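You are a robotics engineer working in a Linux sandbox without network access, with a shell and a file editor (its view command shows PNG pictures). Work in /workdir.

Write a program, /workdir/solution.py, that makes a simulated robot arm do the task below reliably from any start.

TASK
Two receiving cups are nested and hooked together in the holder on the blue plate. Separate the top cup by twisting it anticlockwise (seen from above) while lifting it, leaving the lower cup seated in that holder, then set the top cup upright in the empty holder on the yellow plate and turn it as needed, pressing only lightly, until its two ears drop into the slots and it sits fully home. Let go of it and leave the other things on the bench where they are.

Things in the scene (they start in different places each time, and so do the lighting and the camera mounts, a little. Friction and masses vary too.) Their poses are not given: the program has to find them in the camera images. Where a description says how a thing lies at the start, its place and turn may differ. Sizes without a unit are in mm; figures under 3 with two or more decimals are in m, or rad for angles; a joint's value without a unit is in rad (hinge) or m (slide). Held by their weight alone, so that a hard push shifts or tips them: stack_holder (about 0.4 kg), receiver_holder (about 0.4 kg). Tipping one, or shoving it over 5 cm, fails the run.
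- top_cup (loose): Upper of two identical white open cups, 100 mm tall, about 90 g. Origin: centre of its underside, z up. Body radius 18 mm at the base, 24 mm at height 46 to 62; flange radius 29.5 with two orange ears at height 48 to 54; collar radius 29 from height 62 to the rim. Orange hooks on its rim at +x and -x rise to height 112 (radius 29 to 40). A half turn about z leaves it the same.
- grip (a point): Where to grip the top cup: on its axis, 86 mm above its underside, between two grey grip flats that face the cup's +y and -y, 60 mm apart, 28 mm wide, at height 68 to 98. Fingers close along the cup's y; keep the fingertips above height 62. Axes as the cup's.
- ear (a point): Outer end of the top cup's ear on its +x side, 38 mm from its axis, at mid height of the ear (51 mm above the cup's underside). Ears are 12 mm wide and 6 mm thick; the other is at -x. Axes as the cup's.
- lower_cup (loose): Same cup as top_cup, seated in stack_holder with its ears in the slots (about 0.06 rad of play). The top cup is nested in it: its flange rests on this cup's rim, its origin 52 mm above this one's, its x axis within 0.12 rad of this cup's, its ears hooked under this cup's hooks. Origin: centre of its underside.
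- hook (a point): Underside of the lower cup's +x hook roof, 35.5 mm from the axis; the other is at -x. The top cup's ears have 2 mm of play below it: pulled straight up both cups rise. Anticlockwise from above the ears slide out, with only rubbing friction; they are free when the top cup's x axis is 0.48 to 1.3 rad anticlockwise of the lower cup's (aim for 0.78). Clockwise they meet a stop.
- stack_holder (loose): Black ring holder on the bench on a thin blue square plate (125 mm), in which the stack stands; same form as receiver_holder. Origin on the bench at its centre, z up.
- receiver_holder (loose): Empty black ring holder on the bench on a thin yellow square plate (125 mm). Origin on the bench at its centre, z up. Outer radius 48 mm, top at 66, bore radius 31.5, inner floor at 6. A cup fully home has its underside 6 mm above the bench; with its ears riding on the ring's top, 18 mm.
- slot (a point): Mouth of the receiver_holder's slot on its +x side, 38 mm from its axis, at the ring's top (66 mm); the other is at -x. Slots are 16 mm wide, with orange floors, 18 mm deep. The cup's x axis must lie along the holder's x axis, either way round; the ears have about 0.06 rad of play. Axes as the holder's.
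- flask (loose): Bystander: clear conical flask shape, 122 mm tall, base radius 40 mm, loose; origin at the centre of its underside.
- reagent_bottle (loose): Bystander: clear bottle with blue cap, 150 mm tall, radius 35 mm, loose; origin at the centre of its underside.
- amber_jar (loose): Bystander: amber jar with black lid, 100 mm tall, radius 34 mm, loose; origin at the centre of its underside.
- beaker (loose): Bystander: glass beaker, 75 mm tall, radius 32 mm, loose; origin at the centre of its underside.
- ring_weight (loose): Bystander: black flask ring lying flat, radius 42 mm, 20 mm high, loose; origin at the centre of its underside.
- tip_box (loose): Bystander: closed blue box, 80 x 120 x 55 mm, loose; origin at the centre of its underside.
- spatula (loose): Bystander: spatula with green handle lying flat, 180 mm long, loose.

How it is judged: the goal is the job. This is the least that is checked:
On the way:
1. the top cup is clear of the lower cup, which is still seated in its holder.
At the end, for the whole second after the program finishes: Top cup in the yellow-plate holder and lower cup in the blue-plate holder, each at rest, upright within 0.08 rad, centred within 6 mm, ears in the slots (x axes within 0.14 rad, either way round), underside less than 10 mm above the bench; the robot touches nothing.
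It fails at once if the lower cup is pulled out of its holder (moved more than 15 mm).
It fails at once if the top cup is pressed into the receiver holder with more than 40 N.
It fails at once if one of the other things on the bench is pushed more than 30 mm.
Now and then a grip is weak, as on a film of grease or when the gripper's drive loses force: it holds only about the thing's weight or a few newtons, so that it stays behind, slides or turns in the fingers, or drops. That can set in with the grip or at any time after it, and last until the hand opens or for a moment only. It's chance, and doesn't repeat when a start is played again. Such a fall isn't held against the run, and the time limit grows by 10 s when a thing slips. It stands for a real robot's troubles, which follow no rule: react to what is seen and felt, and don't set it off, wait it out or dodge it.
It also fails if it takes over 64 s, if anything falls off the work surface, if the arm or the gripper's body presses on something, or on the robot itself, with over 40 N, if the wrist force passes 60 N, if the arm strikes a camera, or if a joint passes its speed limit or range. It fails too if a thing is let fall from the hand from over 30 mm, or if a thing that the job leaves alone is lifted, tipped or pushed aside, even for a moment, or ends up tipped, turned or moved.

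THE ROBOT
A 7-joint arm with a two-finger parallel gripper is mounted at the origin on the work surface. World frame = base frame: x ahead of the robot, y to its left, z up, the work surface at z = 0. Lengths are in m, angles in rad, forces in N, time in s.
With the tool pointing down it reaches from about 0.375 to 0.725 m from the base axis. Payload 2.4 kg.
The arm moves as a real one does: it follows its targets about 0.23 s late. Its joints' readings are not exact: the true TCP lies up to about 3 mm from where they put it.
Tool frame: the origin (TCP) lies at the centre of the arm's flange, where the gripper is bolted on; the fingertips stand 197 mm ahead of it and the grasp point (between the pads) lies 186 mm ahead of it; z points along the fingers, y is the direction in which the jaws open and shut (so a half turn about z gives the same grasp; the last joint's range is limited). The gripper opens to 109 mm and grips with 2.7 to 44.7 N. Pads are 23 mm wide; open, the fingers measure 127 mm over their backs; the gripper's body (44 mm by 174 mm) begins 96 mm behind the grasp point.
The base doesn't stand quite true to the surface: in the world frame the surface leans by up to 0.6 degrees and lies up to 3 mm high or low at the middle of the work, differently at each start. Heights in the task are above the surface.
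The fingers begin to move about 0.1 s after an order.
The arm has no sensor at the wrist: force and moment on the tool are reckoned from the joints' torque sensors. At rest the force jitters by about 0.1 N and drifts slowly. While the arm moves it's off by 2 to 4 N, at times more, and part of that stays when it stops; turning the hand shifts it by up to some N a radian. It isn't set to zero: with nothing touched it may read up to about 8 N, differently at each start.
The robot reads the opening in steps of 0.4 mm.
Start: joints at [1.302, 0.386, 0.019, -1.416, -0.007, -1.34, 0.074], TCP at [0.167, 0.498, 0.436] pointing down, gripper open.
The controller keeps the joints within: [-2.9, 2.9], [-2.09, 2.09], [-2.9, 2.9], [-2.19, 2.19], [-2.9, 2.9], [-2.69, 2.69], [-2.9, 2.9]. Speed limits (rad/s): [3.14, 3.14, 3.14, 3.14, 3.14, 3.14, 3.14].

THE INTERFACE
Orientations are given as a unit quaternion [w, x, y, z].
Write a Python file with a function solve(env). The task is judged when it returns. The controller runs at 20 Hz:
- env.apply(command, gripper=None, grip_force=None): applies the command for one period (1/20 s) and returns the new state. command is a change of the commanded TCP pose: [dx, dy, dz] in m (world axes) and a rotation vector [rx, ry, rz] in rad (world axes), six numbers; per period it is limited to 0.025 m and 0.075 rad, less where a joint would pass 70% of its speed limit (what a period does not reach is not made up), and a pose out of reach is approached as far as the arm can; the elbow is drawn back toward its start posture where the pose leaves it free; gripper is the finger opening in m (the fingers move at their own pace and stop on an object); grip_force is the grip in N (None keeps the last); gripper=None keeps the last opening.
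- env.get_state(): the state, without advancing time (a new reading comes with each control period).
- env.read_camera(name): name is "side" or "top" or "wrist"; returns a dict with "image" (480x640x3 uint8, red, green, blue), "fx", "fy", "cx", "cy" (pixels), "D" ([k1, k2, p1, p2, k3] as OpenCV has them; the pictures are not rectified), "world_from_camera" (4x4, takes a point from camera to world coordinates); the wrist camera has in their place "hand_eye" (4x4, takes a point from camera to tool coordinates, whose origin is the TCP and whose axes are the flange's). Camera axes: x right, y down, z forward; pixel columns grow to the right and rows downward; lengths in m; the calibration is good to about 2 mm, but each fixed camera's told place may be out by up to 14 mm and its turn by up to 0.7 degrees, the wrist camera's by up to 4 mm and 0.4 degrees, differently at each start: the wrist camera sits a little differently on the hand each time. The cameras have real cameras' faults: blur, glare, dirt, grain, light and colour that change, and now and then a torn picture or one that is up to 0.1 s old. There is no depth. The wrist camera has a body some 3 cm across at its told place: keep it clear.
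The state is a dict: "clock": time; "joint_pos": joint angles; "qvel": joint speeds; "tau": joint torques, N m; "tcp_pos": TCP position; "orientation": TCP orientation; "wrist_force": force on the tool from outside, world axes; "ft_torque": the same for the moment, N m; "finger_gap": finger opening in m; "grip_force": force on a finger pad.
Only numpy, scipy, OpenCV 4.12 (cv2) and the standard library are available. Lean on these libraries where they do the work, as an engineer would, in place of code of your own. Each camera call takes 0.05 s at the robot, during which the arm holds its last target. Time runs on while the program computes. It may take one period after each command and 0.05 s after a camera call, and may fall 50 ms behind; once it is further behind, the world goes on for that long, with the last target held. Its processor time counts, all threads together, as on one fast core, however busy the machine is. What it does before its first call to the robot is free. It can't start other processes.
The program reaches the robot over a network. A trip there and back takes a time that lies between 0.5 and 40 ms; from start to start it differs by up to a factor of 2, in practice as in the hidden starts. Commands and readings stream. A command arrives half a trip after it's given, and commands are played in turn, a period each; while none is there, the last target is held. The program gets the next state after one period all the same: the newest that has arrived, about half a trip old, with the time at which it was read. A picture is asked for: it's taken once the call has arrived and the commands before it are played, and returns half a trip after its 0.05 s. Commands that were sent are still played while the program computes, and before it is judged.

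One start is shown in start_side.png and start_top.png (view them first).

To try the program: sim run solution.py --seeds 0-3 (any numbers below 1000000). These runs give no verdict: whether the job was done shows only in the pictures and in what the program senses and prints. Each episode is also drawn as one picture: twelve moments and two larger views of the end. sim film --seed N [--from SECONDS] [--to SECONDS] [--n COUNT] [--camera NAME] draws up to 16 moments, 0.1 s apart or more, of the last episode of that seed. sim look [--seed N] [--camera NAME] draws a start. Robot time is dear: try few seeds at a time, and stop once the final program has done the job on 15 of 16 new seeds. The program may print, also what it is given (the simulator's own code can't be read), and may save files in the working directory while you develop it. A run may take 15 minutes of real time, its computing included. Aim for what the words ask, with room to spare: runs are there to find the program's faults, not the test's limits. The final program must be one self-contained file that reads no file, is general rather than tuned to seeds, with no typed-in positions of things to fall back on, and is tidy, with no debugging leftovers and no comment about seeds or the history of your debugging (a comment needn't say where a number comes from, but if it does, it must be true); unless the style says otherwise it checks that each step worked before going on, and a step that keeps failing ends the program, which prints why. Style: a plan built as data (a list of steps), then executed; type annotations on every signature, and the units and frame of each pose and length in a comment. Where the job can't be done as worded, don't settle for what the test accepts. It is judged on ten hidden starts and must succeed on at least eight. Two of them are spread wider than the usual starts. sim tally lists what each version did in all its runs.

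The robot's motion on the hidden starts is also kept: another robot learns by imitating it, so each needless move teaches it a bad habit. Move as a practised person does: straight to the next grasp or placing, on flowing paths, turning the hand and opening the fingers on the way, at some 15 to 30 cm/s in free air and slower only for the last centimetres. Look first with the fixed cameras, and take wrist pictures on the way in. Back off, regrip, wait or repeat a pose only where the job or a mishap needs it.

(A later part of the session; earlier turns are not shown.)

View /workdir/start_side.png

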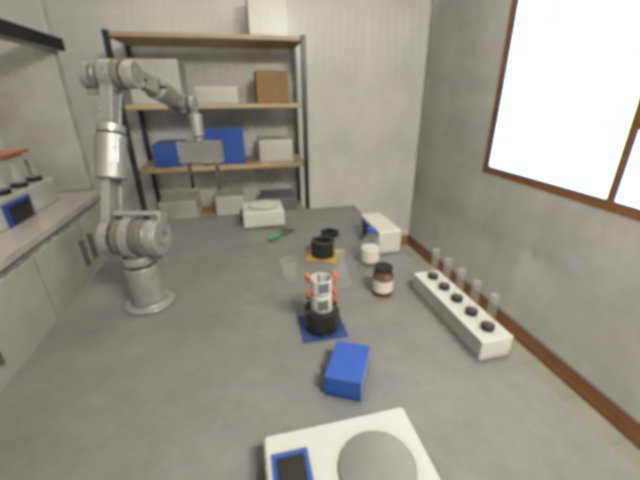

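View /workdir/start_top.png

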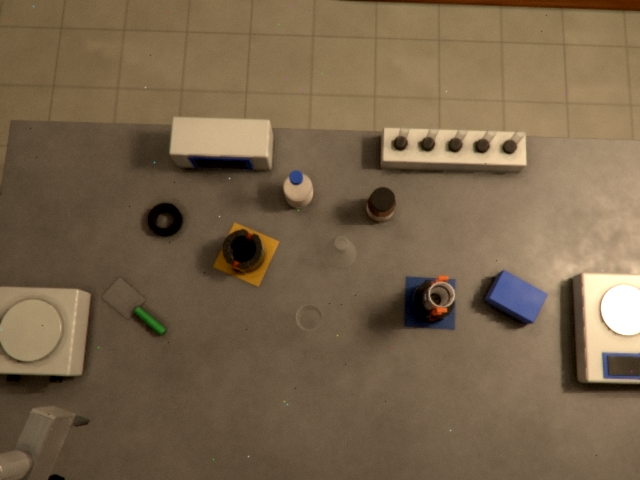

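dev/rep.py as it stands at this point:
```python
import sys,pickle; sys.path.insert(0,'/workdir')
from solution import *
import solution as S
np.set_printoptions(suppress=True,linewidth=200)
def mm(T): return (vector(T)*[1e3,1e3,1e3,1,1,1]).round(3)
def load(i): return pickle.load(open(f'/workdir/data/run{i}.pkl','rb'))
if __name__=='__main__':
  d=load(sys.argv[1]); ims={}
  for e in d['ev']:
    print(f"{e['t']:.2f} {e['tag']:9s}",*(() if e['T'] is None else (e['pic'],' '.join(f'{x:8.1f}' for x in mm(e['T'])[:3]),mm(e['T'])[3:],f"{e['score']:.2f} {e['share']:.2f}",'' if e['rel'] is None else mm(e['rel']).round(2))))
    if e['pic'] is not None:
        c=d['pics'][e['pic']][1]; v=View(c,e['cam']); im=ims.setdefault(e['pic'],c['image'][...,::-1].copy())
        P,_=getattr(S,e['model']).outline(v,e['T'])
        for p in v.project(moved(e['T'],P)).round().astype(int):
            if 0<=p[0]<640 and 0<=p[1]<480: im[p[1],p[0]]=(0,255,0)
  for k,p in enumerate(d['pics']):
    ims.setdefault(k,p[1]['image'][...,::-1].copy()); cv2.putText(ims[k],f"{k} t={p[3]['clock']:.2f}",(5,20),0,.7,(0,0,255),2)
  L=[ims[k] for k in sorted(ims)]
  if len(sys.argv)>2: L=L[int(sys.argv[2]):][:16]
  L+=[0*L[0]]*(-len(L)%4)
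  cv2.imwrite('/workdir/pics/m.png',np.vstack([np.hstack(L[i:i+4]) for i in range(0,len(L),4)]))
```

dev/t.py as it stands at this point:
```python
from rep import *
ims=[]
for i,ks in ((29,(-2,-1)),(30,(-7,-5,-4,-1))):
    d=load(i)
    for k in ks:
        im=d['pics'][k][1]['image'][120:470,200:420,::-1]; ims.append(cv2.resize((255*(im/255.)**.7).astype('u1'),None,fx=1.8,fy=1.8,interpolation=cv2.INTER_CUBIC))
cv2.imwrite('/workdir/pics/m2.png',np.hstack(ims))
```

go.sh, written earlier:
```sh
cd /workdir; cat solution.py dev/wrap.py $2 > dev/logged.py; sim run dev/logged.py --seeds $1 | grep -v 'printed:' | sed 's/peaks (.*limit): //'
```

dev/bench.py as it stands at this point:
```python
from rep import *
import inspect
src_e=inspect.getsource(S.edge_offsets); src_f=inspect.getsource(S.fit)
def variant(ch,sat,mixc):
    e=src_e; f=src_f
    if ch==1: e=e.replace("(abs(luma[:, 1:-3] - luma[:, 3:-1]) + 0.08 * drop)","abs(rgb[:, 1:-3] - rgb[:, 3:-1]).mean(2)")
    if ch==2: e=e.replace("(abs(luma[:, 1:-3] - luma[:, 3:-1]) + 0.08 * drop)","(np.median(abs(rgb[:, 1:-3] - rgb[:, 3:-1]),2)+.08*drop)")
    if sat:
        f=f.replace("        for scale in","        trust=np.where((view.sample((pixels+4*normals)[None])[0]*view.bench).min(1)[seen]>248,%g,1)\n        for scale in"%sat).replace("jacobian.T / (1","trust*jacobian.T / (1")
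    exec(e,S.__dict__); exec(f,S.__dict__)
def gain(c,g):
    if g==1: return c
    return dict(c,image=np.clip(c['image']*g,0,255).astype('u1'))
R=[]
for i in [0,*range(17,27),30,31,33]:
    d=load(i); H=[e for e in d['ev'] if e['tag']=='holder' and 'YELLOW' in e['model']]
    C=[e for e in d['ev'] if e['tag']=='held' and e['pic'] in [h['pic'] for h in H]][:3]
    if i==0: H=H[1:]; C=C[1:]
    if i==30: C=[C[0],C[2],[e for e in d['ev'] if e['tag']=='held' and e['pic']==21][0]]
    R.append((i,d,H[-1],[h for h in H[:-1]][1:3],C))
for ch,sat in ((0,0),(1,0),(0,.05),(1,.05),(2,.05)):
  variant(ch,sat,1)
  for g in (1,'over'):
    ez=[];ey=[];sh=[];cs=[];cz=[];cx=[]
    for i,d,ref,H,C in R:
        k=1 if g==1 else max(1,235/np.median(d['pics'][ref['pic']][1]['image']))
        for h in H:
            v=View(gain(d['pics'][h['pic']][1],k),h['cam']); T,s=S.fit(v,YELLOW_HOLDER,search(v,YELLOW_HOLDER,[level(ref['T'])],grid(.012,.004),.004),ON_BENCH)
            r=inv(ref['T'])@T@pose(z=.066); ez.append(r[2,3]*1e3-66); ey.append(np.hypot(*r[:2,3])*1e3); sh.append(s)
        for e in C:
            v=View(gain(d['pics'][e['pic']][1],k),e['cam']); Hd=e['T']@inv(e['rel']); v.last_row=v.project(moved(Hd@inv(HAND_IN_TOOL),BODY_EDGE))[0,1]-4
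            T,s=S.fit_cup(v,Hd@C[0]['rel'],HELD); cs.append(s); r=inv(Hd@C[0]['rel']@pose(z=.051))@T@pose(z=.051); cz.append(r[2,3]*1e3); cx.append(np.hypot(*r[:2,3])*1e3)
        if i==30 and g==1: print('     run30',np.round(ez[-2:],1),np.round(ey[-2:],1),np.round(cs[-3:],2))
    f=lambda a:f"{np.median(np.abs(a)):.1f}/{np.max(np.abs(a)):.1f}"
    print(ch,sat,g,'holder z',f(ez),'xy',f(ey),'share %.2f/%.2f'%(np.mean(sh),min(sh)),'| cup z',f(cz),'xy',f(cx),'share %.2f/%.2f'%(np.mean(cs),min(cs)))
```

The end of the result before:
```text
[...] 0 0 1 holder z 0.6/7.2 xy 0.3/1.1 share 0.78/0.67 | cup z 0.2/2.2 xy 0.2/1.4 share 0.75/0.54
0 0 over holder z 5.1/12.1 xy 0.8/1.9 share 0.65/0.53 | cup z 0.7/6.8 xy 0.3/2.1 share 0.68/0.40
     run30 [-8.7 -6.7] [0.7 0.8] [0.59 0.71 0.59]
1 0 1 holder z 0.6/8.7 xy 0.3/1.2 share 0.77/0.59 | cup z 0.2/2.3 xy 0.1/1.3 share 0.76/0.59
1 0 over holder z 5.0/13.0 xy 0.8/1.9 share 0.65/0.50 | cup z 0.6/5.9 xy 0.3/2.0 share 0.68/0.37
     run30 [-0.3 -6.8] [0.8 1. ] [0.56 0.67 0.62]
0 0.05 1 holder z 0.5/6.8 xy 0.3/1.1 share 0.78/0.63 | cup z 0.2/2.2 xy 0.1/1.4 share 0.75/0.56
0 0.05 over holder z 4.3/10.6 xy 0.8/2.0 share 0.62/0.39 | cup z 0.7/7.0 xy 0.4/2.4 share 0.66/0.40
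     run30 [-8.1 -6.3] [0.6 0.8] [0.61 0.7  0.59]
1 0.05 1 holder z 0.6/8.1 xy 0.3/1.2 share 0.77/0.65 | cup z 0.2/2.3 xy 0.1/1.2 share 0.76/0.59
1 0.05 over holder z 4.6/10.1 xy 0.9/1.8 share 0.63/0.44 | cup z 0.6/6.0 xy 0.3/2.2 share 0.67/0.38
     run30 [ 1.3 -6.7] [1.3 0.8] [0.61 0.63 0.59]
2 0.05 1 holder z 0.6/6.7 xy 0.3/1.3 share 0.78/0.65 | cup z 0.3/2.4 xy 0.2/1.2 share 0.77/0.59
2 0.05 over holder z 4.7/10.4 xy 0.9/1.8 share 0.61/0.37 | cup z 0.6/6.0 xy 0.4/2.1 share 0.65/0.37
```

```bash
cd /workdir; python3 - <<'E'
s=open('dev/bench.py').read()
s=s.replace("    if sat:",'''    if ch>=3:
        e=e.replace("-reach - 3, reach + 4","-reach - 4, reach + 5").replace("tint[:, :-4] - tint[:, 4:]","tint[:, 1:-5] - tint[:, 5:-1]").replace("steps[3:-3]","steps[4:-4]").replace("steps[peak + 2]","steps[peak + 3]")
        X={3:"rgb",4:"luma[...,None]",5:"rgb",6:"rgb",7:"rgb"}[ch]; k={3:.08,4:.04,5:.02,6:.005,7:.02}[ch]
        dd="drop" if ch<7 else "np.sqrt(drop)"
        e=e.replace("drop * (abs(luma[:, 1:-3] - luma[:, 3:-1]) + 0.08 * drop)",f"{dd}*(np.maximum(abs({X}[:,2:-4]-{X}[:,4:-2])-abs({X}[:,:-6]-{X}[:,6:])/2.5,0).mean(2)+{k}*drop)")
    if sat:''').replace("((0,0),(1,0),(0,.05),(1,.05),(2,.05))","((3,0),(4,0),(5,0),(6,0),(7,0),(5,.02),(7,.02))")
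open('dev/bench.py','w').write(s)
E
python3 dev/bench.py; cat > dev/t.py <<'E'
from rep import *
d=load(30); im=d['pics'][21][1]['image']; e=[e for e in d['ev'] if e['tag']=='holder' and e['pic']==21][0]
print(im[180,186:212].T); print(im[180,392:410].T); print(im[132:150,260].T); print(im[132:150,370].T)
E
python3 dev/t.py
```

```text
     run30 [-8.2 -6.7] [0.7 0.9] [0.61 0.69 0.62]
3 0 1 holder z 0.5/8.2 xy 0.4/1.2 share 0.78/0.68 | cup z 0.2/2.5 xy 0.2/1.7 share 0.79/0.61
3 0 over holder z 4.9/12.4 xy 1.0/2.0 share 0.69/0.56 | cup z 0.6/5.3 xy 0.3/1.6 share 0.70/0.32
     run30 [-8.7 -7.1] [0.9 1.1] [0.58 0.67 0.63]
4 0 1 holder z 0.6/8.7 xy 0.4/1.1 share 0.78/0.72 | cup z 0.2/2.6 xy 0.2/2.0 share 0.77/0.58
4 0 over holder z 4.6/13.2 xy 0.9/1.9 share 0.67/0.50 | cup z 0.7/4.7 xy 0.3/2.0 share 0.69/0.34
     run30 [-8.2 -6.4] [0.8 0.9] [0.58 0.65 0.6 ]
5 0 1 holder z 0.7/8.2 xy 0.4/1.2 share 0.78/0.68 | cup z 0.3/2.5 xy 0.2/1.7 share 0.78/0.58
5 0 over holder z 4.8/12.5 xy 1.0/2.0 share 0.68/0.49 | cup z 0.5/5.0 xy 0.3/1.8 share 0.71/0.35
     run30 [-8.2 -6.3] [0.7 0.9] [0.56 0.65 0.57]
6 0 1 holder z 0.7/8.2 xy 0.5/1.2 share 0.79/0.71 | cup z 0.4/2.6 xy 0.2/1.8 share 0.78/0.56
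6 0 over holder z 5.0/12.5 xy 1.0/2.0 share 0.68/0.47 | cup z 0.5/3.4 xy 0.3/1.7 share 0.71/0.34
     run30 [-8.1 -6.5] [0.6 0.8] [0.57 0.65 0.62]
7 0 1 holder z 0.6/8.1 xy 0.4/1.2 share 0.78/0.64 | cup z 0.3/2.5 xy 0.2/2.0 share 0.77/0.57
7 0 over holder z 4.8/12.4 xy 0.8/2.1 share 0.68/0.48 | cup z 0.6/3.2 xy 0.3/1.3 share 0.70/0.32
     run30 [-8.3 -6.4] [0.7 0.9] [0.58 0.67 0.6 ]
5 0.02 1 holder z 0.7/8.3 xy 0.4/1.2 share 0.78/0.70 | cup z 0.3/2.5 xy 0.2/1.7 share 0.78/0.58
5 0.02 over holder z 4.5/10.9 xy 1.1/2.0 share 0.66/0.48 | cup z 0.7/4.2 xy 0.4/1.6 share 0.70/0.35
     run30 [-8.1 -6.4] [0.6 0.9] [0.55 0.65 0.61]
7 0.02 1 holder z 0.6/8.1 xy 0.4/1.2 share 0.79/0.71 | cup z 0.3/2.5 xy 0.2/2.0 share 0.77/0.55
7 0.02 over holder z 4.6/11.4 xy 1.1/2.1 share 0.67/0.50 | cup z 0.6/4.2 xy 0.3/2.1 share 0.69/0.37
[[255 255 255 255 255 255 255 255 255 255 255 255 255 255 255 255 255 255 255 255 255 255 255 255 255 255]
 [255 255 255 255 255 255 255 255 255 255 255 255 255 255 255 255 255 255 255 255 255 255 255 255 255 255]
 [255 255 255 250 250 255 255 255 255 252 251 250 248 248 247 245 245 244 243 241 240 238 237 236 234 231]]
[[206 206 205 202 200 196 177 141 125 123 118 116 113 113 118 119 116 115]
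 [148 148 148 147 148 148 134 104  94  95  94  97  95  97 102 102 101  99]
 [ 66  68  71  76  84  94  90  71  70  83  88  95  98 101 106 108 106 105]]
[[255 255 255 255 255 255 255 255 255 255 255 255 255 255 255 255 255 255]
 [234 229 227 229 227 229 230 240 255 255 255 255 255 255 255 255 255 255]
 [244 238 234 231 224 214 205 200 209 213 202 193 188 181 179 174 171 172]]
[[223 217 214 214 217 217 217 220 247 255 255 255 255 255 255 255 255 255]
 [200 195 192 191 192 189 186 186 212 251 255 255 255 255 255 255 255 255]
 [210 203 199 195 189 178 163 147 156 178 167 156 147 139 136 133 132 130]]
```

```bash
cd /workdir && cat -n solution.py
```

```bash
cd /workdir && cat dev/wrap.py dev/go.sh dev/inj_base.py dev/rep.py; ls data dev; sim tally
```

```text
     1	"""Unhook the top cup of a stack and seat it in the empty holder.
     2	
     3	Units are m, rad, s and N unless a comment says otherwise. A pose is a 4x4 matrix, in the world
     4	frame unless a comment says otherwise. The hand frame has its origin at the grasp point, x along
     5	the tool's x and z back toward the flange, so it is upright when the tool points down.
     6	"""
     7	from __future__ import annotations
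     8	
     9	import itertools
    10	from collections import Counter
    11	from contextlib import suppress
    12	from dataclasses import dataclass
    13	from enum import Enum
    14	from typing import Any, Callable, Sequence
    15	
    16	import cv2
    17	import numpy as np
    18	from scipy.spatial.transform import Rotation
    19	
    20	Array = np.ndarray
    21	inv = np.linalg.inv
    22	cv2.setNumThreads(1)
    23	
    24	# Heights in m above the cup's underside, in the cup's frame.
    25	FLANGE_HEIGHT = 0.051
    26	GRIP_HEIGHT = 0.086
    27	HOOK_TOP = 0.112
    28	# Heights in m of the cup's underside above the bench.
    29	HOME = 0.006  # fully home in a holder
    30	RIDING = 0.018  # ears on the ring's top
    31	NESTED = 0.058  # nested in the lower cup
    32	CLEAR = 0.124  # clear of the lower cup's hooks
    33	CARRY = 0.168  # clear of the tallest bystander
    34	# Turns in rad of the top cup, anticlockwise from the stack holder's x axis.
    35	FREE_FROM, FREE_AIM, FREE_TO = 0.56, 0.78, 1.2
    36	
    37	OPEN_GAP = 0.086  # m between the pads, round the 60 mm flats
    38	WIDE_GAP = 0.1  # m; lets the hand turn round the hooks
    39	SHUT_GAP = 0.05  # m, ordered when gripping
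    40	EMPTY_GAP = 0.057  # m; fingers closer than this are not on the cup
    41	GRIP_FORCE = 14.0  # N; the cup slides in the pads before it can be pressed hard
    42	PRESS_LIMIT = 6.0  # N, world z, when setting the cup down
    43	BUMP_LIMIT = 10.0  # N, world z, on faster ways down
    44	SPEED = 0.27  # m/s in free air
    45	TURN_SPEED = 1.1  # rad/s
    46	MIN_RADIUS = 0.39  # m from the base axis, world xy
    47	PERIOD = 0.05  # s
    48	LAG = 0.23  # s by which the arm follows its target
    49	PICTURE_AGE = 0.052  # s from a picture's exposure to the state read after it
    50	
    51	ALL, LEVEL, HEIGHT = [0, 1, 2, 3, 4, 5], [0, 1, 3, 4, 5], [2]  # axes of a pose vector
    52	
    53	
    54	class StepFailed(Exception):
    55	    """A step's check did not pass; the message says why."""
    56	
    57	
    58	class Lost(StepFailed):
    59	    """The cup is no longer in the hand."""
    60	
    61	
    62	class Blocked(StepFailed):
    63	    """The hand met something on its way down."""
    64	
    65	
    66	# ---------------------------------------------------------------- geometry
    67	
    68	def pose(x: float = 0.0, y: float = 0.0, z: float = 0.0,
    69	         yaw: float = 0.0, pitch: float = 0.0, roll: float = 0.0) -> Array:
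    70	    """Pose from a position (m) and z-y-x Euler angles (rad)."""
    71	    frame = np.eye(4)
    72	    frame[:3, :3] = Rotation.from_euler("ZYX", [yaw, pitch, roll]).as_matrix()
    73	    frame[:3, 3] = x, y, z
    74	    return frame
    75	
    76	
    77	def vector(frame: Array) -> Array:
    78	    """The pose vector [x, y, z, yaw, pitch, roll] (m, rad) of a pose."""
    79	    return np.r_[frame[:3, 3], Rotation.from_matrix(frame[:3, :3]).as_euler("ZYX")]
    80	
    81	
    82	def moved(frame: Array, points: Array) -> Array:
    83	    """Points (m) given in `frame`, expressed in that frame's parent."""
    84	    return points @ frame[..., :3, :3].swapaxes(-1, -2) + frame[..., None, :3, 3]
    85	
    86	
    87	def wrapped(angle: float, period: float = np.pi) -> float:
    88	    """The angle (rad) nearest to zero among those a whole number of periods apart."""
    89	    return (angle + period / 2) % period - period / 2
    90	
    91	
    92	def lean(frame: Array) -> float:
    93	    """Angle (rad) between the pose's z axis and its parent's."""
    94	    return float(np.arccos(np.clip(frame[2, 2], -1, 1)))
    95	
    96	
    97	def level(frame: Array) -> Array:
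    98	    """The pose without its pitch and roll."""
    99	    return pose(*vector(frame)[:4])
   100	
   101	
   102	def apart(a: Array, b: Array) -> float:
   103	    """Distance (m) in xy between two poses."""
   104	    return float(np.linalg.norm(a[:2, 3] - b[:2, 3]))
   105	
   106	
   107	def grid(radius: float, step: float, heights: Sequence[float] = (0.0,)) -> Array:
   108	    """Offsets (m) on a square grid in xy, at each of the heights."""
   109	    line = np.arange(-radius, radius + step / 2, step)
   110	    return np.array(list(itertools.product(line, line, heights)))
   111	
   112	
   113	HAND_IN_TOOL = pose(z=0.186, roll=np.pi)  # tool frame
   114	CUP_IN_HAND = pose(z=-GRIP_HEIGHT)  # hand frame, for a true grip
   115	
   116	
   117	# ---------------------------------------------------------------- vision
   118	
   119	class View:
   120	    """A picture with the pose of the camera that took it."""
   121	
   122	    def __init__(self, shot: dict[str, Any], camera: Array) -> None:
   123	        self.shot = shot
   124	        self.last_row = 475.0  # px; what lies below is not used
   125	        self.eye = camera[:3, 3]  # m, world
   126	        self.to_camera = inv(camera)
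   127	        self.rgb = cv2.GaussianBlur(shot["image"], (5, 5), 0.7).astype(np.float32)
   128	        self.bench = np.median(self.rgb[::8, ::8].reshape(-1, 3), axis=0) + 1
   129	
   130	    def project(self, points: Array) -> Array:
   131	        """Pixels of world points (m)."""
   132	        shot, local = self.shot, moved(self.to_camera, points)
   133	        xy = local[..., :2] / np.maximum(local[..., 2:], 0.01)
   134	        r2 = np.minimum(xy[..., :1] ** 2 + xy[..., 1:] ** 2, 2.0)
   135	        xy = xy * (1 + shot["D"][0] * r2 + shot["D"][1] * r2 * r2)
   136	        return xy * (shot["fx"], shot["fy"]) + (shot["cx"], shot["cy"])
   137	
   138	    def sample(self, pixels: Array) -> Array:
   139	        """Colours at a 2-D array of pixels, scaled so that the grey bench is (1, 1, 1)."""
   140	        return cv2.remap(self.rgb, pixels.astype(np.float32), None, cv2.INTER_LINEAR,
   141	                         borderMode=cv2.BORDER_REPLICATE) / self.bench
   142	
   143	
   144	class Model:
   145	    """Boxes of one colour, whose outline is matched to pictures.
   146	
   147	    `boxes` are (low, high) corners in mm in the model's frame, `colour` weighs red, green and
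   148	    blue so that the boxes stand out, `spacing` (m) is that of the points along their edges, and
   149	    `solid` tells which points (m, model frame) lie inside something that hides them.
   150	    """
   151	
   152	    def __init__(self, boxes: Sequence[Any], colour: Sequence[float], spacing: float,
   153	                 solid: Callable[[Array], Array]) -> None:
   154	        self.corners = np.sort(np.array(boxes, float), axis=1) / 1000
   155	        self.colour, self.solid = np.array(colour, np.float32), solid
   156	        rows, axes = [], np.eye(3)
   157	        for (low, high), (a, b, c) in itertools.product(self.corners, itertools.permutations(range(3))):
   158	            half = (high - low) / 2
   159	            count = int(2 * half[c] / spacing)
   160	            stations = (np.arange(count) - (count - 1) / 2) * spacing
   161	            for face, other, t in itertools.product((axes[a], -axes[a]), (axes[b], -axes[b]), stations):
   162	                rows.append((low + half + (face + other) * half + t * axes[c], face, other))
   163	        self.points, self.face, self.other = np.array(rows).swapaxes(0, 1)
   164	
   165	    def outline(self, view: View, frame: Array) -> tuple[Array, Array]:
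   166	        """Visible outline points (m) and unit outward directions, both in the model's frame."""
   167	        eye = (view.eye - frame[:3, 3]) @ frame[:3, :3]
   168	        rays = self.points - eye
   169	        rim = ((rays * self.face).sum(1) < 0) & ((rays * self.other).sum(1) > 0)
   170	        points, rays = self.points[rim], rays[rim] / np.linalg.norm(rays[rim], axis=1, keepdims=True)
   171	        outward = np.cross(rays, np.cross(self.face[rim], self.other[rim]))
   172	        width = np.linalg.norm(outward, axis=1)
   173	        outward /= width[:, None]
   174	        slabs = (self.corners[:, :, None] - eye) / (points + 0.001 * outward - eye + 1e-12)
   175	        against_box = (slabs.min(1).max(-1) < slabs.max(1).min(-1)).any(0)
   176	        hidden = self.solid(points[:, None] - rays[:, None] * np.arange(0.002, 0.1, 0.005)[:, None])
   177	        keep = ~against_box & ~hidden.any(1)
   178	        keep &= np.diff(np.cumsum(width).round(), prepend=0) > 0  # thin out foreshortened edges
   179	        return points[keep], outward[keep]
   180	
   181	
   182	class Holder(Model):
   183	    """A holder: its coloured plate, and the top edge of the black ring against that colour."""
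   184	
   185	    def __init__(self, colour: Sequence[float]) -> None:
   186	        super().__init__([((-62.5, -62.5, 0), (62.5, 62.5, 2))], colour, 0.003, inside_ring)
   187	        sides = [(angle, 0.047, along) for angle in np.radians(np.r_[36:145:18, 216:325:18])
   188	                 for along in np.linspace(-0.005, 0.005, 5)]  # rad, m out, m along; holder frame
   189	        sides += itertools.product((0, np.pi), [0.046], np.outer((-1, 1), np.linspace(0.011, 0.019, 5)).flat)
   190	        self.ring = np.array([(pose(yaw=angle) @ (out, along, 0.066, 1))[:3] for angle, out, along in sides])
   191	        self.ring_normals = np.array([(np.cos(angle), np.sin(angle), 0) for angle, _, _ in sides])
   192	
   193	    def outline(self, view: View, frame: Array) -> tuple[Array, Array]:
   194	        points, outward = super().outline(view, frame)
   195	        near = self.ring_normals @ ((view.eye - frame[:3, 3]) @ frame[:3, :3]) > 0.005
   196	        return np.vstack([points, self.ring[near]]), np.vstack([outward, -self.ring_normals[near]])
   197	
   198	
   199	def inside_cup(points: Array) -> Array:
   200	    """Which points (m, cup frame) lie within the cup's body."""
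   201	    radius = np.interp(points[..., 2], [0, 0.046, 0.048, 0.1], [0.018, 0.024, 0.0295, 0.029], 0, 0)
   202	    return np.hypot(points[..., 0], points[..., 1]) < radius
   203	
   204	
   205	def inside_ring(points: Array) -> Array:
   206	    """Which points (m, holder frame) lie within the holder's ring."""
   207	    return (np.hypot(points[..., 0], points[..., 1]) < 0.05) & (points[..., 2] < 0.066)
   208	
   209	
   210	def behind_pads(points: Array) -> Array:
   211	    """Which points (m, tool frame) are not on the inner faces of the fully open pads."""
   212	    return (abs(points[..., 1]) > 0.0575) | ((points[..., 2] < 0.152) & (abs(points[..., 1]) > 0.0544))
   213	
   214	
   215	ORANGE_PARTS = np.array([((31.3, -13.5, 107.5), (40, 8.4, 112)),  # hook roof; mm, cup frame
   216	                         ((32, -13.5, 80), (40, -8, 107.5)),  # hook post
   217	                         ((28, -6, 48), (38, 6, 54))])  # ear
   218	PAD = np.array([((-11.2, 54.5, 150), (11.2, 58.5, 197))])  # fully open; mm, tool frame
   219	BODY_EDGE = np.array([[0.022, 0.0, 0.083]])  # m, tool frame: the gripper hides what lies behind
   220	CUP = Model([*ORANGE_PARTS, *ORANGE_PARTS * (-1, -1, 1)], (1, -0.6, -0.4), 0.001, inside_cup)
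   221	PADS = Model([*PAD, *PAD * (1, -1, 1)], (-0.3, -0.59, -0.11), 0.001, behind_pads)
   222	BLUE_HOLDER, YELLOW_HOLDER = Holder((-1, 0, 1)), Holder((0.5, 0.5, -1))
   223	
   224	# How far a fit may stray from its guess: x, y, z (m) and turns about them (rad), model frame.
   225	FROM_AFAR = (0.005, 0.005, 1e-4, 1e-4, 1e-4, 0.1)
   226	ON_BENCH = (0.01, 0.01, 0.01, 0.005, 0.005, 0.1)
   227	STANDING = (0.005, 0.005, 0.003, 0.003, 0.003, 0.1)
   228	HELD = (0.005, 0.005, 0.003, 0.01, 0.02, 0.03)
   229	LOOSE = (0.01, 0.01, 0.01, 0.04, 0.04, 0.1)
   230	SHIFTED = (0.003, 0.003, 0.003, 1e-4, 1e-4, 1e-4)
   231	SEEN = 0.45  # share of an outline that must lie on edges for the thing to count as seen
   232	
   233	
   234	def search(view: View, model: Model, guesses: Sequence[Array], offsets: Array,
   235	           depth: float) -> Array:
   236	    """The guess, shifted by one of the offsets (m, world), with most contrast over its outline.
   237	
   238	    The contrast is taken from `depth` (m) inside to as far outside.
   239	    """
   240	    best, best_score = guesses[0], -1.0
   241	    for guess in guesses:
   242	        points, outward = model.outline(view, guess)
   243	        some = slice(None, None, max(1, len(points) // 40))
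   244	        pairs = points[some] + np.array([-depth, depth])[:, None, None] * outward[some]
   245	        probes = moved(guess, pairs.reshape(-1, 3)) + offsets[:, None]
   246	        inner, outer = np.split(view.sample(view.project(probes)) @ model.colour, 2, axis=1)
   247	        scores = np.tanh((inner - outer) / 0.4).mean(1)
   248	        if scores.max() > best_score:
   249	            best, best_score = guess.copy(), float(scores.max())
   250	            best[:3, 3] += offsets[scores.argmax()]
   251	    return best
   252	
   253	
   254	def edge_offsets(view: View, model: Model, pixels: Array, normals: Array, reach: int) -> Array:
   255	    """Distance (px) along each normal to the model's edge, NaN where none lies within reach (px).
   256	
   257	    Colour picks the edge; brightness, which is much sharper in the pictures, places it.
   258	    """
   259	    steps = np.arange(-reach - 3, reach + 4)
   260	    rgb = view.sample(pixels[:, None] + normals[:, None] * steps[:, None])
   261	    luma = rgb @ (0.3, 0.59, 0.11)
   262	    tint = 2 * (rgb @ model.colour) / (luma + 1)
   263	    drop = np.maximum(tint[:, :-4] - tint[:, 4:], 0)
   264	    edge = drop * (abs(luma[:, 1:-3] - luma[:, 3:-1]) + 0.08 * drop)
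   265	    rows, peak = np.arange(len(pixels)), (edge[:, 1:-1] * (1 - 0.5 * (steps[3:-3] / reach) ** 2)).argmax(1) + 1
   266	    before, top, after = (edge[rows, peak + k] for k in (-1, 0, 1))
   267	    strong = drop[rows, peak] > max(0.05, 0.2 * np.percentile(drop[rows, peak], 75))
   268	    offsets = steps[peak + 2] + 0.5 * (before - after) / np.minimum(before - 2 * top + after, -1e-9)
   269	    framed = ((pixels > 4) & (pixels < (635, view.last_row))).all(1)
   270	    return np.where(strong & framed & (top >= np.maximum(before, after)), offsets, np.nan)
   271	
   272	
   273	def fit(view: View, model: Model, guess: Array, freedom: Sequence[float],
   274	        reaches: Sequence[int] = (6, 4, 3, 3)) -> tuple[Array, float]:
   275	    """The pose near `guess` whose outline lies on the picture's edges, and the share that does.
   276	
   277	    Each round looks for edges within one of the `reaches` (px).
   278	    """
   279	    frame, strayed, share = guess, np.zeros(6), 0.0
   280	    prior = np.diag(np.array(freedom) ** -2.0)
< truncated lines 281-598 >
...012)))
   599	            if cup is not None and cup[2, 3] > self.stack[2, 3] + NESTED - 0.012:  # not the lower cup
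   600	                self.cup, self.place = cup, Place.STACK
   601	                return True
   602	        return False
   603	
   604	    def spot_cup_on_bench(self) -> bool:
   605	        """Look for the cup standing on the bench round the hand."""
   606	        view, hand = self.arm.look()
   607	        below = pose(*hand[:2, 3], (self.stack[2, 3] + self.receiver[2, 3]) / 2)
   608	        offsets = grid(0.2, 0.005)
   609	        for holder in (self.stack, self.receiver):
   610	            offsets = offsets[np.linalg.norm((offsets + below[:3, 3] - holder[:3, 3])[:, :2], axis=1) > 0.06]
   611	        cup = find_cup_on(view, below, offsets)
   612	        if cup is not None:
   613	            self.cup, self.place = cup, Place.BENCH
   614	        return cup is not None
   615	
   616	    # ---- aiming
   617	
   618	    def grip_pose(self) -> Array:
   619	        """The upright hand pose that grips the standing cup."""
   620	        return level(self.cup @ inv(CUP_IN_HAND))
   621	
   622	    def aim(self, height: float) -> Array:
   623	        """The hand pose that holds the cup's flange over the bore, underside at `height` (m).
   624	
   625	        The hand leans only as far as the cup hangs clearly askew in it.
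   626	        """
   627	        cup = self.receiver @ pose(z=height)
   628	        hand = vector(cup @ inv(self.held))
   629	        hand[4:] -= np.clip(hand[4:], -0.02, 0.02)
   630	        hand[:3] += ((cup - pose(*hand) @ self.held) @ (0, 0, FLANGE_HEIGHT, 1))[:3]
   631	        return pose(*hand)
   632	
   633	    def off_axis(self) -> float:
   634	        """How far (m) the held cup's flange now is from the receiver's axis."""
   635	        flange = inv(self.receiver) @ self.arm.hand() @ self.held @ (0, 0, FLANGE_HEIGHT, 1)
   636	        return float(np.hypot(*flange[:2]))
   637	
   638	    def check_grip(self) -> None:
   639	        """Fail the step if the fingers have lost their force."""
   640	        if max(state["grip_force"] for state in self.arm.states[-2:]) < GRIP_FORCE / 2:
   641	            raise StepFailed("the grip is weak")
   642	
   643	    def rise_to(self, height: float) -> None:
   644	        """Raise the grasp point to `height` (m, world z), if it is lower."""
   645	        if self.arm.goal[2] < height - 0.002:
   646	            self.arm.run_until(self.arm.glide(pose(z=height), HEIGHT, 0.5) - 0.1)
   647	
   648	    # ---- steps
   649	
   650	    def survey(self) -> None:
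   651	        """Find both holders from above, and true up the wrist camera on the open fingers."""
   652	        shot = self.env.read_camera("top")
   653	        view = View(shot, shot["world_from_camera"])
   654	        self.stack = find_holder(view, BLUE_HOLDER, NESTED + HOOK_TOP)
   655	        self.receiver = find_holder(view, YELLOW_HOLDER, 0.05)
   656	        self.cup = self.stack @ pose(z=NESTED)
   657	        shot = self.env.read_camera("wrist")
   658	        view = View(shot, shot["hand_eye"])  # in the tool frame
   659	        start = search(view, PADS, [np.eye(4)], grid(0.0075, 0.0015, (-0.003, 0.0, 0.003)), 0.001)
   660	        pads, share = fit(view, PADS, start, SHIFTED)
   661	        if share < 0.6:
   662	            raise StepFailed("the fingers are not to be seen in the wrist picture")
   663	        self.arm.mount = inv(pads)
   664	        self.arm.tick()
   665	        self.arm.gap = OPEN_GAP
   666	
   667	    def reach(self) -> None:
   668	        """Swing over the cup, turning the hand and starting down on the way."""
   669	        arm = self.arm
   670	        self.cup = arm.way_round(self.cup, FREE_AIM if self.place is Place.STACK else 0.0)
   671	        if apart(arm.hand(), self.grip_pose()) < 0.012:
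   672	            return
   673	        self.rise_to(CARRY + 0.03)
   674	        end = arm.travel(self.grip_pose())
   675	        arm.glide(pose(z=0.052) @ self.grip_pose(), HEIGHT, 1.1, max(0.0, end - 0.3 - arm.now))
   676	        arm.run_until(end - 0.25)
   677	        if self.place is Place.STACK and self.see_stack(arm.look()[0]):
   678	            arm.glide(self.grip_pose(), LEVEL, 0.4)
   679	        arm.run_until(end + 0.25)
   680	
   681	    def sink(self) -> None:
   682	        """Sink the open fingers round the cup, correcting the aim from wrist pictures."""
   683	        arm = self.arm
   684	        arm.guard(BUMP_LIMIT)
   685	        if not any(self.see_standing_cup(arm.look()[0]) for _ in range(4)):
   686	            raise StepFailed("the cup is not under the hand")
   687	        aligned = arm.glide(self.grip_pose(), LEVEL, 0.3)
   688	        end = arm.glide(self.grip_pose(), HEIGHT, 0.8, max(0.0, aligned - 0.35 - arm.now))
   689	        arm.run_until(end - 0.3)
   690	        cup, stack = self.cup, self.stack
   691	        if not any(self.see_standing_cup(arm.look()[0]) for _ in range(3)):
   692	            raise StepFailed("the cup is not between the fingers")
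   693	        self.cup, self.stack = no_lower(self.cup, cup), no_lower(self.stack, stack)
   694	        arm.run_until(arm.glide(self.grip_pose(), ALL, 0.25) - 0.1)
   695	        arm.max_push = np.inf
   696	
   697	    def grip(self) -> None:
   698	        """Close the fingers on the flats, and take the cup's weight within the hooks' play."""
   699	        arm = self.arm
   700	        arm.gap, deadline = SHUT_GAP, arm.now + 1.5
   701	        self.held = pose(z=-0.001) @ CUP_IN_HAND
   702	        arm.shift([0, 0, 0.0015, 0, 0, 0], 0.3)
   703	        while arm.now < deadline:
   704	            arm.tick()
   705	            before, gap = (state["finger_gap"] for state in arm.states[-2:])
   706	            if gap < 0.072 and abs(gap - before) < 0.0005:
   707	                break
   708	        if not EMPTY_GAP < arm.state["finger_gap"] < 0.063:
   709	            raise StepFailed(f"the fingers stopped {arm.state['finger_gap'] * 1000:.0f} mm apart")
   710	        arm.holding = True
   711	
   712	    def twist(self) -> None:
   713	        """Turn the cup anticlockwise, starting to lift it, until its ears are seen to be free."""
   714	        arm = self.arm
   715	        turned = wrapped(arm.goal[3] - vector(self.stack)[3] - 1.2) + 1.2
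   716	        turn = 0.0 if FREE_FROM + 0.1 < turned < FREE_TO - 0.1 else FREE_AIM - turned
   717	        end = arm.shift([0, 0, 0.001, turn, 0, 0], 0.3 + abs(turn))
   718	        arm.run_until(end - 0.15)
   719	        while arm.now < end + 0.6:
   720	            view, hand = arm.look()
   721	            if self.see_held_cup(view, hand):
   722	                self.see_stack(view)  # the holder may have been turned along
   723	                if FREE_FROM < wrapped(vector(inv(self.stack) @ hand @ self.held)[3]) < FREE_TO:
   724	                    return
   725	        raise StepFailed("the cup did not turn with the hand")
   726	
   727	    def lift(self) -> None:
   728	        """Draw the cup straight up, and see that it comes along."""
   729	        arm, before = self.arm, self.held
   730	        self.check_grip()
   731	        end = arm.glide(self.stack @ pose(z=CARRY) @ inv(self.held), HEIGHT, 0.95)
   732	        arm.run_until(end - 0.55)
   733	        if not any(self.see_held_cup(*arm.look()) for _ in range(2)):
   734	            raise Lost("the cup stayed behind")
   735	        if before[2, 3] - self.held[2, 3] > 0.004:
   736	            raise StepFailed("the cup slides in the fingers")
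   737	        self.check_grip()
   738	        clear = self.stack[2, 3] + (CLEAR if self.place is Place.STACK else CARRY - 0.02)
   739	        while arm.now < end and (pose(*arm.planned(arm.now + PERIOD)) @ self.held)[2, 3] < clear:
   740	            arm.tick()
   741	
   742	    def carry(self) -> None:
   743	        """Carry the cup over the bystanders to the receiver, turning its ears to the slots."""
   744	        arm = self.arm
   745	        self.receiver = arm.way_round(self.receiver)
   746	        end = arm.travel(level(self.aim(CARRY)))
   747	        arm.glide(self.aim(0.1), HEIGHT, 0.9, end - 0.25 - arm.now)
   748	        arm.run_until(end + 0.05)
   749	
   750	    def line_up(self) -> None:
   751	        """Bring the cup's ears to just above the slots, from pictures that show both."""
   752	        arm = self.arm
   753	        self.receiver = arm.way_round(self.receiver)
   754	        if self.see_both()[2, 3] < 0.075:
   755	            self.rise_to(self.aim(RIDING + 0.008 if self.off_axis() < 0.008 else 0.08)[2, 3])
   756	        arm.guard(BUMP_LIMIT)
   757	        aligned = arm.glide(self.aim(RIDING), LEVEL, 0.3)
   758	        end = arm.glide(self.aim(RIDING + 0.009), HEIGHT, 0.8, max(0.0, aligned - 0.35 - arm.now))
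   759	        arm.run_until(end - 0.2)
   760	        first = self.receiver
   761	        for _ in range(3):
   762	            self.see_both()
   763	            self.receiver = no_lower(self.receiver, first)
   764	            settled = arm.glide(self.aim(RIDING), LEVEL, 0.25) + 0.5
   765	            while arm.now < settled and self.off_axis() > 0.0015:
   766	                arm.tick()
   767	            if self.off_axis() <= 0.0015:
   768	                return
   769	        raise StepFailed("the cup does not hold still over the bore")
   770	
   771	    def seat(self) -> None:
   772	        """Lower the cup the last centimetres, pressing only lightly."""
   773	        arm = self.arm
   774	        arm.guard(PRESS_LIMIT)
   775	        with suppress(Blocked):
   776	            arm.run_until(arm.glide(self.aim(HOME + 0.001), HEIGHT, 0.75) + 0.05)
   777	        arm.halt()
   778	        cup = self.see_both()
   779	        if not is_home(cup):
   780	            raise StepFailed("the ears did not drop into the slots")
   781	
   782	    def release(self) -> None:
   783	        """Open the fingers, draw the hand up and see that the cup sits home."""
   784	        arm = self.arm
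   785	        arm.gap, arm.holding = max(arm.gap, OPEN_GAP), False
   786	        rise = max(0.0, self.receiver[2, 3] + HOME + GRIP_HEIGHT + 0.06 - arm.goal[2])
   787	        arm.run_until(arm.shift([0, 0, rise, 0, 0, 0], 0.7, 0.1))
   788	        if not any(self.spot_cup() and self.place is Place.HOME for _ in range(3)):
   789	            raise StepFailed("the cup does not sit home")
   790	
   791	    def let_go(self) -> None:
   792	        """Open the hand: after setting the cup down if it is in it, else well clear of its rim."""
   793	        arm = self.arm
   794	        arm.holding = False
   795	        if arm.gap == SHUT_GAP and arm.state["finger_gap"] > EMPTY_GAP:
   796	            self.see_held_cup(*arm.look())
   797	            rest = self.receiver @ pose(z=RIDING) if apart(arm.hand(), self.receiver) < 0.03 else self.cup
   798	            drop = max(0.0, arm.goal[2] - (rest @ inv(self.held))[2, 3])
   799	            arm.guard(PRESS_LIMIT)
   800	            with suppress(Blocked):
   801	                end = arm.shift([0, 0, -drop, 0, 0, 0], 0.3 + drop / 0.08) + LAG
   802	                while arm.now < end and arm.state["finger_gap"] > EMPTY_GAP:
   803	                    arm.tick()
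   804	            arm.halt(LAG)
   805	        if arm.state["finger_gap"] < EMPTY_GAP:
   806	            self.rise_to(min(arm.goal[2] + 0.04, CARRY + GRIP_HEIGHT))
   807	        arm.gap = WIDE_GAP
   808	        arm.run_until(arm.now + 0.45)
   809	
   810	    def find_cup(self) -> None:
   811	        """Find the cup: below the hand, on the bench round it, or else in either holder."""
   812	        arm = self.arm
   813	        if self.spot_cup() or self.spot_cup():
   814	            return
   815	        self.rise_to(CARRY + GRIP_HEIGHT)
   816	        arm.run_until(arm.now + 2 * LAG)
   817	        if self.spot_cup() or self.spot_cup_on_bench():
   818	            return
   819	        for holder in sorted((self.stack, self.receiver), key=lambda holder: apart(holder, arm.hand())):
   820	            arm.run_until(arm.travel(level(arm.way_round(holder))) + LAG)
   821	            if self.spot_cup() or self.spot_cup_on_bench():
   822	                return
   823	        raise StepFailed("the cup is not to be seen standing anywhere; it may have fallen over")
   824	
   825	
   826	# ---------------------------------------------------------------- the plan
   827	
   828	@dataclass(frozen=True)
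   829	class Step:
   830	    """A step of the plan."""
   831	
   832	    name: str
   833	    action: Callable[[Job], None]
   834	    places: tuple[Place, ...]  # it is needed if the cup was last seen standing in one of these
   835	    fallbacks: tuple[str, ...]  # where to go on after its first, second, ... failure
   836	
   837	
   838	AWAY = (Place.STACK, Place.BENCH)
   839	NOT_HOME = (*AWAY, Place.RECEIVER)
   840	START_OVER = "let go"
   841	
   842	PLAN = [
   843	    Step("survey", Job.survey, (Place.STACK,), 3 * ("survey",)),
   844	    Step("let go", Job.let_go, (Place.UNKNOWN,), ()),
   845	    Step("find the cup", Job.find_cup, (Place.UNKNOWN,), ()),
   846	    Step("reach", Job.reach, NOT_HOME, ()),
   847	    Step("sink", Job.sink, NOT_HOME, 2 * (START_OVER,)),
   848	    Step("grip", Job.grip, NOT_HOME, 2 * (START_OVER,)),
   849	    Step("twist", Job.twist, (Place.STACK,), 3 * (START_OVER,)),
   850	    Step("lift", Job.lift, AWAY, 3 * (START_OVER,)),
   851	    Step("carry", Job.carry, AWAY, 2 * (START_OVER,)),
   852	    Step("line up", Job.line_up, NOT_HOME, ("line up", "line up", START_OVER)),
   853	    Step("seat", Job.seat, NOT_HOME, ("line up", START_OVER, "line up", START_OVER)),
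   854	    Step("release", Job.release, (*NOT_HOME, Place.HOME), 2 * (START_OVER,)),
   855	]
   856	
   857	
   858	def solve(env: Any) -> None:
   859	    """Run the plan; a step that has used up its fallbacks ends the program."""
   860	    job, names, index = Job(env), [step.name for step in PLAN], 0
   861	    failures: Counter[str] = Counter()
   862	    while index < len(PLAN):
   863	        step = PLAN[index]
   864	        try:
   865	            if job.place in step.places:
   866	                step.action(job)
   867	            index += 1
   868	        except StepFailed as why:
   869	            job.arm.halt(LAG)
   870	            if failures[step.name] == len(step.fallbacks):
   871	                print(f"Giving up at '{step.name}': {why}.")
   872	                return
   873	            fallback = START_OVER if isinstance(why, Lost) else step.fallbacks[failures[step.name]]
   874	            print(f"'{step.name}' failed: {why}. Going on from '{fallback}'.")
   875	            failures[step.name] += 1
   876	            if fallback == START_OVER:
   877	                job.place = Place.UNKNOWN
   878	            index = names.index(fallback)
   879	    print("The top cup sits home in the receiver.")
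```

```text

# ---- dev wrapper
import pickle as _pk, os as _os, traceback as _tb
_solve=solve; _L=[]; _E=[None]
class _Env:
    def __init__(s,e): s.e=e; s.log=[]; s.pics=[]; s.t=0
    def get_state(s): return s.e.get_state()
    def apply(s,c,g=None,f=None):
        if _HOOK: c,g,f=_HOOK(s,c,g,f)
        st=s.e.apply(c,g,f); s.log.append((st,np.array(c),g)); s.t=st['clock']; return st
    def read_camera(s,n):
        a=s.e.get_state(); c=s.e.read_camera(n); s.pics.append((n,c,a,s.e.get_state())); return c
_HOOK=None
def LOG(tag,T=None,score=0,share=0,view=None,model=None,rel=None):
    name={id(CUP):'CUP',id(BLUE_HOLDER):'BLUE_HOLDER',id(YELLOW_HOLDER):'YELLOW_HOLDER',id(PADS):'PADS'}.get(id(model))
    k=[i for i,p in enumerate(_E[0].pics) if view is not None and p[1] is view.shot]
    _L.append(dict(t=_E[0].t,tag=tag,T=None if T is None else T.copy(),score=score,share=share,pic=k[0] if k else None,cam=None if view is None else inv(view.to_camera),model=name,rel=rel))
def _patch(name,after):
    f=globals()[name]
    def g(*a,**k):
        r=f(*a,**k); after(r,*a); return r
    globals()[name]=g
_patch('fit',lambda r,v,m,*a: m is not CUP and LOG('pads' if m is PADS else 'top' if a[1] is FROM_AFAR else 'holder',r[0],0,r[1],v,m))
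_patch('fit_cup',lambda r,v,g,fr: LOG({HELD:'held',STANDING:'standing',LOOSE:'on'}[fr],r[0],0,r[1],v,CUP,inv(inv(v.to_camera)@inv(_J[0].arm.mount@v.shot['hand_eye'])@HAND_IN_TOOL)@r[0]))
_patch('is_home',lambda r,c: LOG('seated' if _J[0].arm.holding else 'final',c))
_J=[None]
def _logged(st):
    def act(j): _J[0]=j; LOG('step '+st.name); getattr(Job,st.action.__name__)(j)
    return Step(st.name,act,st.places,st.fallbacks)
PLAN=[_logged(st) for st in PLAN]
def solve(env):
    e=_Env(env); _E[0]=e; _L.clear()
    try: _solve(e)
    except Exception: print(_tb.format_exc())
    finally:
        i=0
        while True:
            try: _os.close(_os.open(f'/workdir/data/run{i}.pkl',_os.O_CREAT|_os.O_EXCL)); break
            except FileExistsError: i+=1
        _pk.dump(dict(log=e.log,pics=e.pics,ev=_L),open(f'/workdir/data/run{i}.pkl','wb'))
        f=[x for x in _L if x['tag']=='final']
        print('run',i,'t',round(e.t,1),'final',np.round(vector(f[-1]['T'])*[1e3,1e3,1e3,1,1,1],3).tolist() if f else None)
cd /workdir; cat solution.py dev/wrap.py $2 > dev/logged.py; sim run dev/logged.py --seeds $1 | grep -v 'printed:' | sed 's/peaks (.*limit): //'
def _mk(step,delay,dur,gap=.0625,fake=True):
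    st={'t0':None,'done':False}
    def hook(s,c,g,f):
        if st['t0'] is None:
            e=[x for x in _L if x['tag']=='step '+step]
            if e: st['t0']=e[0]['t']+delay
        s.fake=False
        if st['t0'] is not None and not st['done'] and s.t>=st['t0']:
            if g>.06 or s.t>st['t0']+dur: st['done']=True
            else: g=gap; s.fake=fake
        return c,g,f
    return hook
_oa=_Env.apply
def _ap(s,c,g=None,f=None):
    st=_oa(s,c,g,f)
    if s.fake: st=dict(st,grip_force=14.,finger_gap=.060)
    return st
_Env.apply=_ap
import sys,pickle; sys.path.insert(0,'/workdir')
from solution import *
import solution as S
np.set_printoptions(suppress=True,linewidth=200)
def mm(T): return (vector(T)*[1e3,1e3,1e3,1,1,1]).round(3)
def load(i): return pickle.load(open(f'/workdir/data/run{i}.pkl','rb'))
if __name__=='__main__':
  d=load(sys.argv[1]); ims={}
  for e in d['ev']:
    print(f"{e['t']:.2f} {e['tag']:9s}",*(() if e['T'] is None else (e['pic'],' '.join(f'{x:8.1f}' for x in mm(e['T'])[:3]),mm(e['T'])[3:],f"{e['score']:.2f} {e['share']:.2f}",'' if e['rel'] is None else mm(e['rel']).round(2))))
    if e['pic'] is not None:
        c=d['pics'][e['pic']][1]; v=View(c,e['cam']); im=ims.setdefault(e['pic'],c['image'][...,::-1].copy())
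        P,_=getattr(S,e['model']).outline(v,e['T'])
        for p in v.project(moved(e['T'],P)).round().astype(int):
            if 0<=p[0]<640 and 0<=p[1]<480: im[p[1],p[0]]=(0,255,0)
  for k,p in enumerate(d['pics']):
    ims.setdefault(k,p[1]['image'][...,::-1].copy()); cv2.putText(ims[k],f"{k} t={p[3]['clock']:.2f}",(5,20),0,.7,(0,0,255),2)
  L=[ims[k] for k in sorted(ims)]
  if len(sys.argv)>2: L=L[int(sys.argv[2]):][:16]
  L+=[0*L[0]]*(-len(L)%4)
  cv2.imwrite('/workdir/pics/m.png',np.vstack([np.hstack(L[i:i+4]) for i in range(0,len(L),4)]))
data:
ex0.pkl
probe0.pkl
probe1.pkl
probe10.pkl
probe11.pkl
probe2.pkl
probe3.pkl
probe4.pkl
probe5.pkl
probe6.pkl
probe7.pkl
probe8.pkl
probe9.pkl
run0.pkl
run1.pkl
run10.pkl
run11.pkl
run12.pkl
run13.pkl
run14.pkl
run15.pkl
run16.pkl
run17.pkl
run18.pkl
run19.pkl
run2.pkl
run20.pkl
run21.pkl
run22.pkl
run23.pkl
run24.pkl
run25.pkl
run26.pkl
run27.pkl
run28.pkl
run29.pkl
run3.pkl
run30.pkl
run31.pkl
run32.pkl
run33.pkl
run4.pkl
run5.pkl
run6.pkl
run7.pkl
run8.pkl
run9.pkl

dev:
ba.py
ba2.py
bench.py
ex.py
go.sh
inj.py
inj_base.py
lib.py
lim.py
logged.py
mont.py
probe.py
rep.py
show.py
sum.py
t.py
top.py
tr.py
vis.py
wrap.py
versions 1-4: 22 runs
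version 5, dev/logged.py: 8 runs, on seeds 2-9; peak wrist force 19 N, highest fall 1 mm, largest shift of a thing to be left alone 2 mm
version 6, dev/logged.py: 8 runs, on seeds 2,4-5,10-14; peak wrist force 15 N, highest fall 0 mm, largest shift of a thing to be left alone 1 mm
version 7, dev/logged.py: 1 runs, on seeds 20; peak wrist force 2 N, highest fall 0 mm, largest shift of a thing to be left alone 1 mm
version 8, dev/logged.py: 1 runs, on seeds 21; peak wrist force 3 N, highest fall 0 mm, largest shift of a thing to be left alone 0 mm
version 9, dev/logged.py: 1 runs, on seeds 22; peak wrist force 7 N, highest fall 66 mm, largest shift of a thing to be left alone 0 mm
version 10, dev/logged.py: 1 runs, on seeds 23; peak wrist force 7 N, highest fall 115 mm, largest shift of a thing to be left alone 10 mm
version 11, dev/lim.py: 1 runs, on seeds 0; peak wrist force 1 N, highest fall 0 mm, largest shift of a thing to be left alone 0 mm
version 12, dev/logged.py: 1 runs, on seeds 22; peak wrist force 2 N, highest fall 68 mm, largest shift of a thing to be left alone 0 mm
version 13, dev/logged.py: 1 runs, on seeds 24; peak wrist force 20 N, highest fall 40 mm, largest shift of a thing to be left alone 0 mm
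version 14, dev/logged.py: 1 runs, on seeds 25; peak wrist force 10 N, highest fall 0 mm, largest shift of a thing to be left alone 1 mm
version 15, dev/logged.py: 1 runs, on seeds 4; peak wrist force 2 N, highest fall 1 mm, largest shift of a thing to be left alone 0 mm
version 16, dev/logged.py: 1 runs, on seeds 26; peak wrist force 25 N, highest fall 0 mm, largest shift of a thing to be left alone 0 mm
The program as it stands hasn't run.
```

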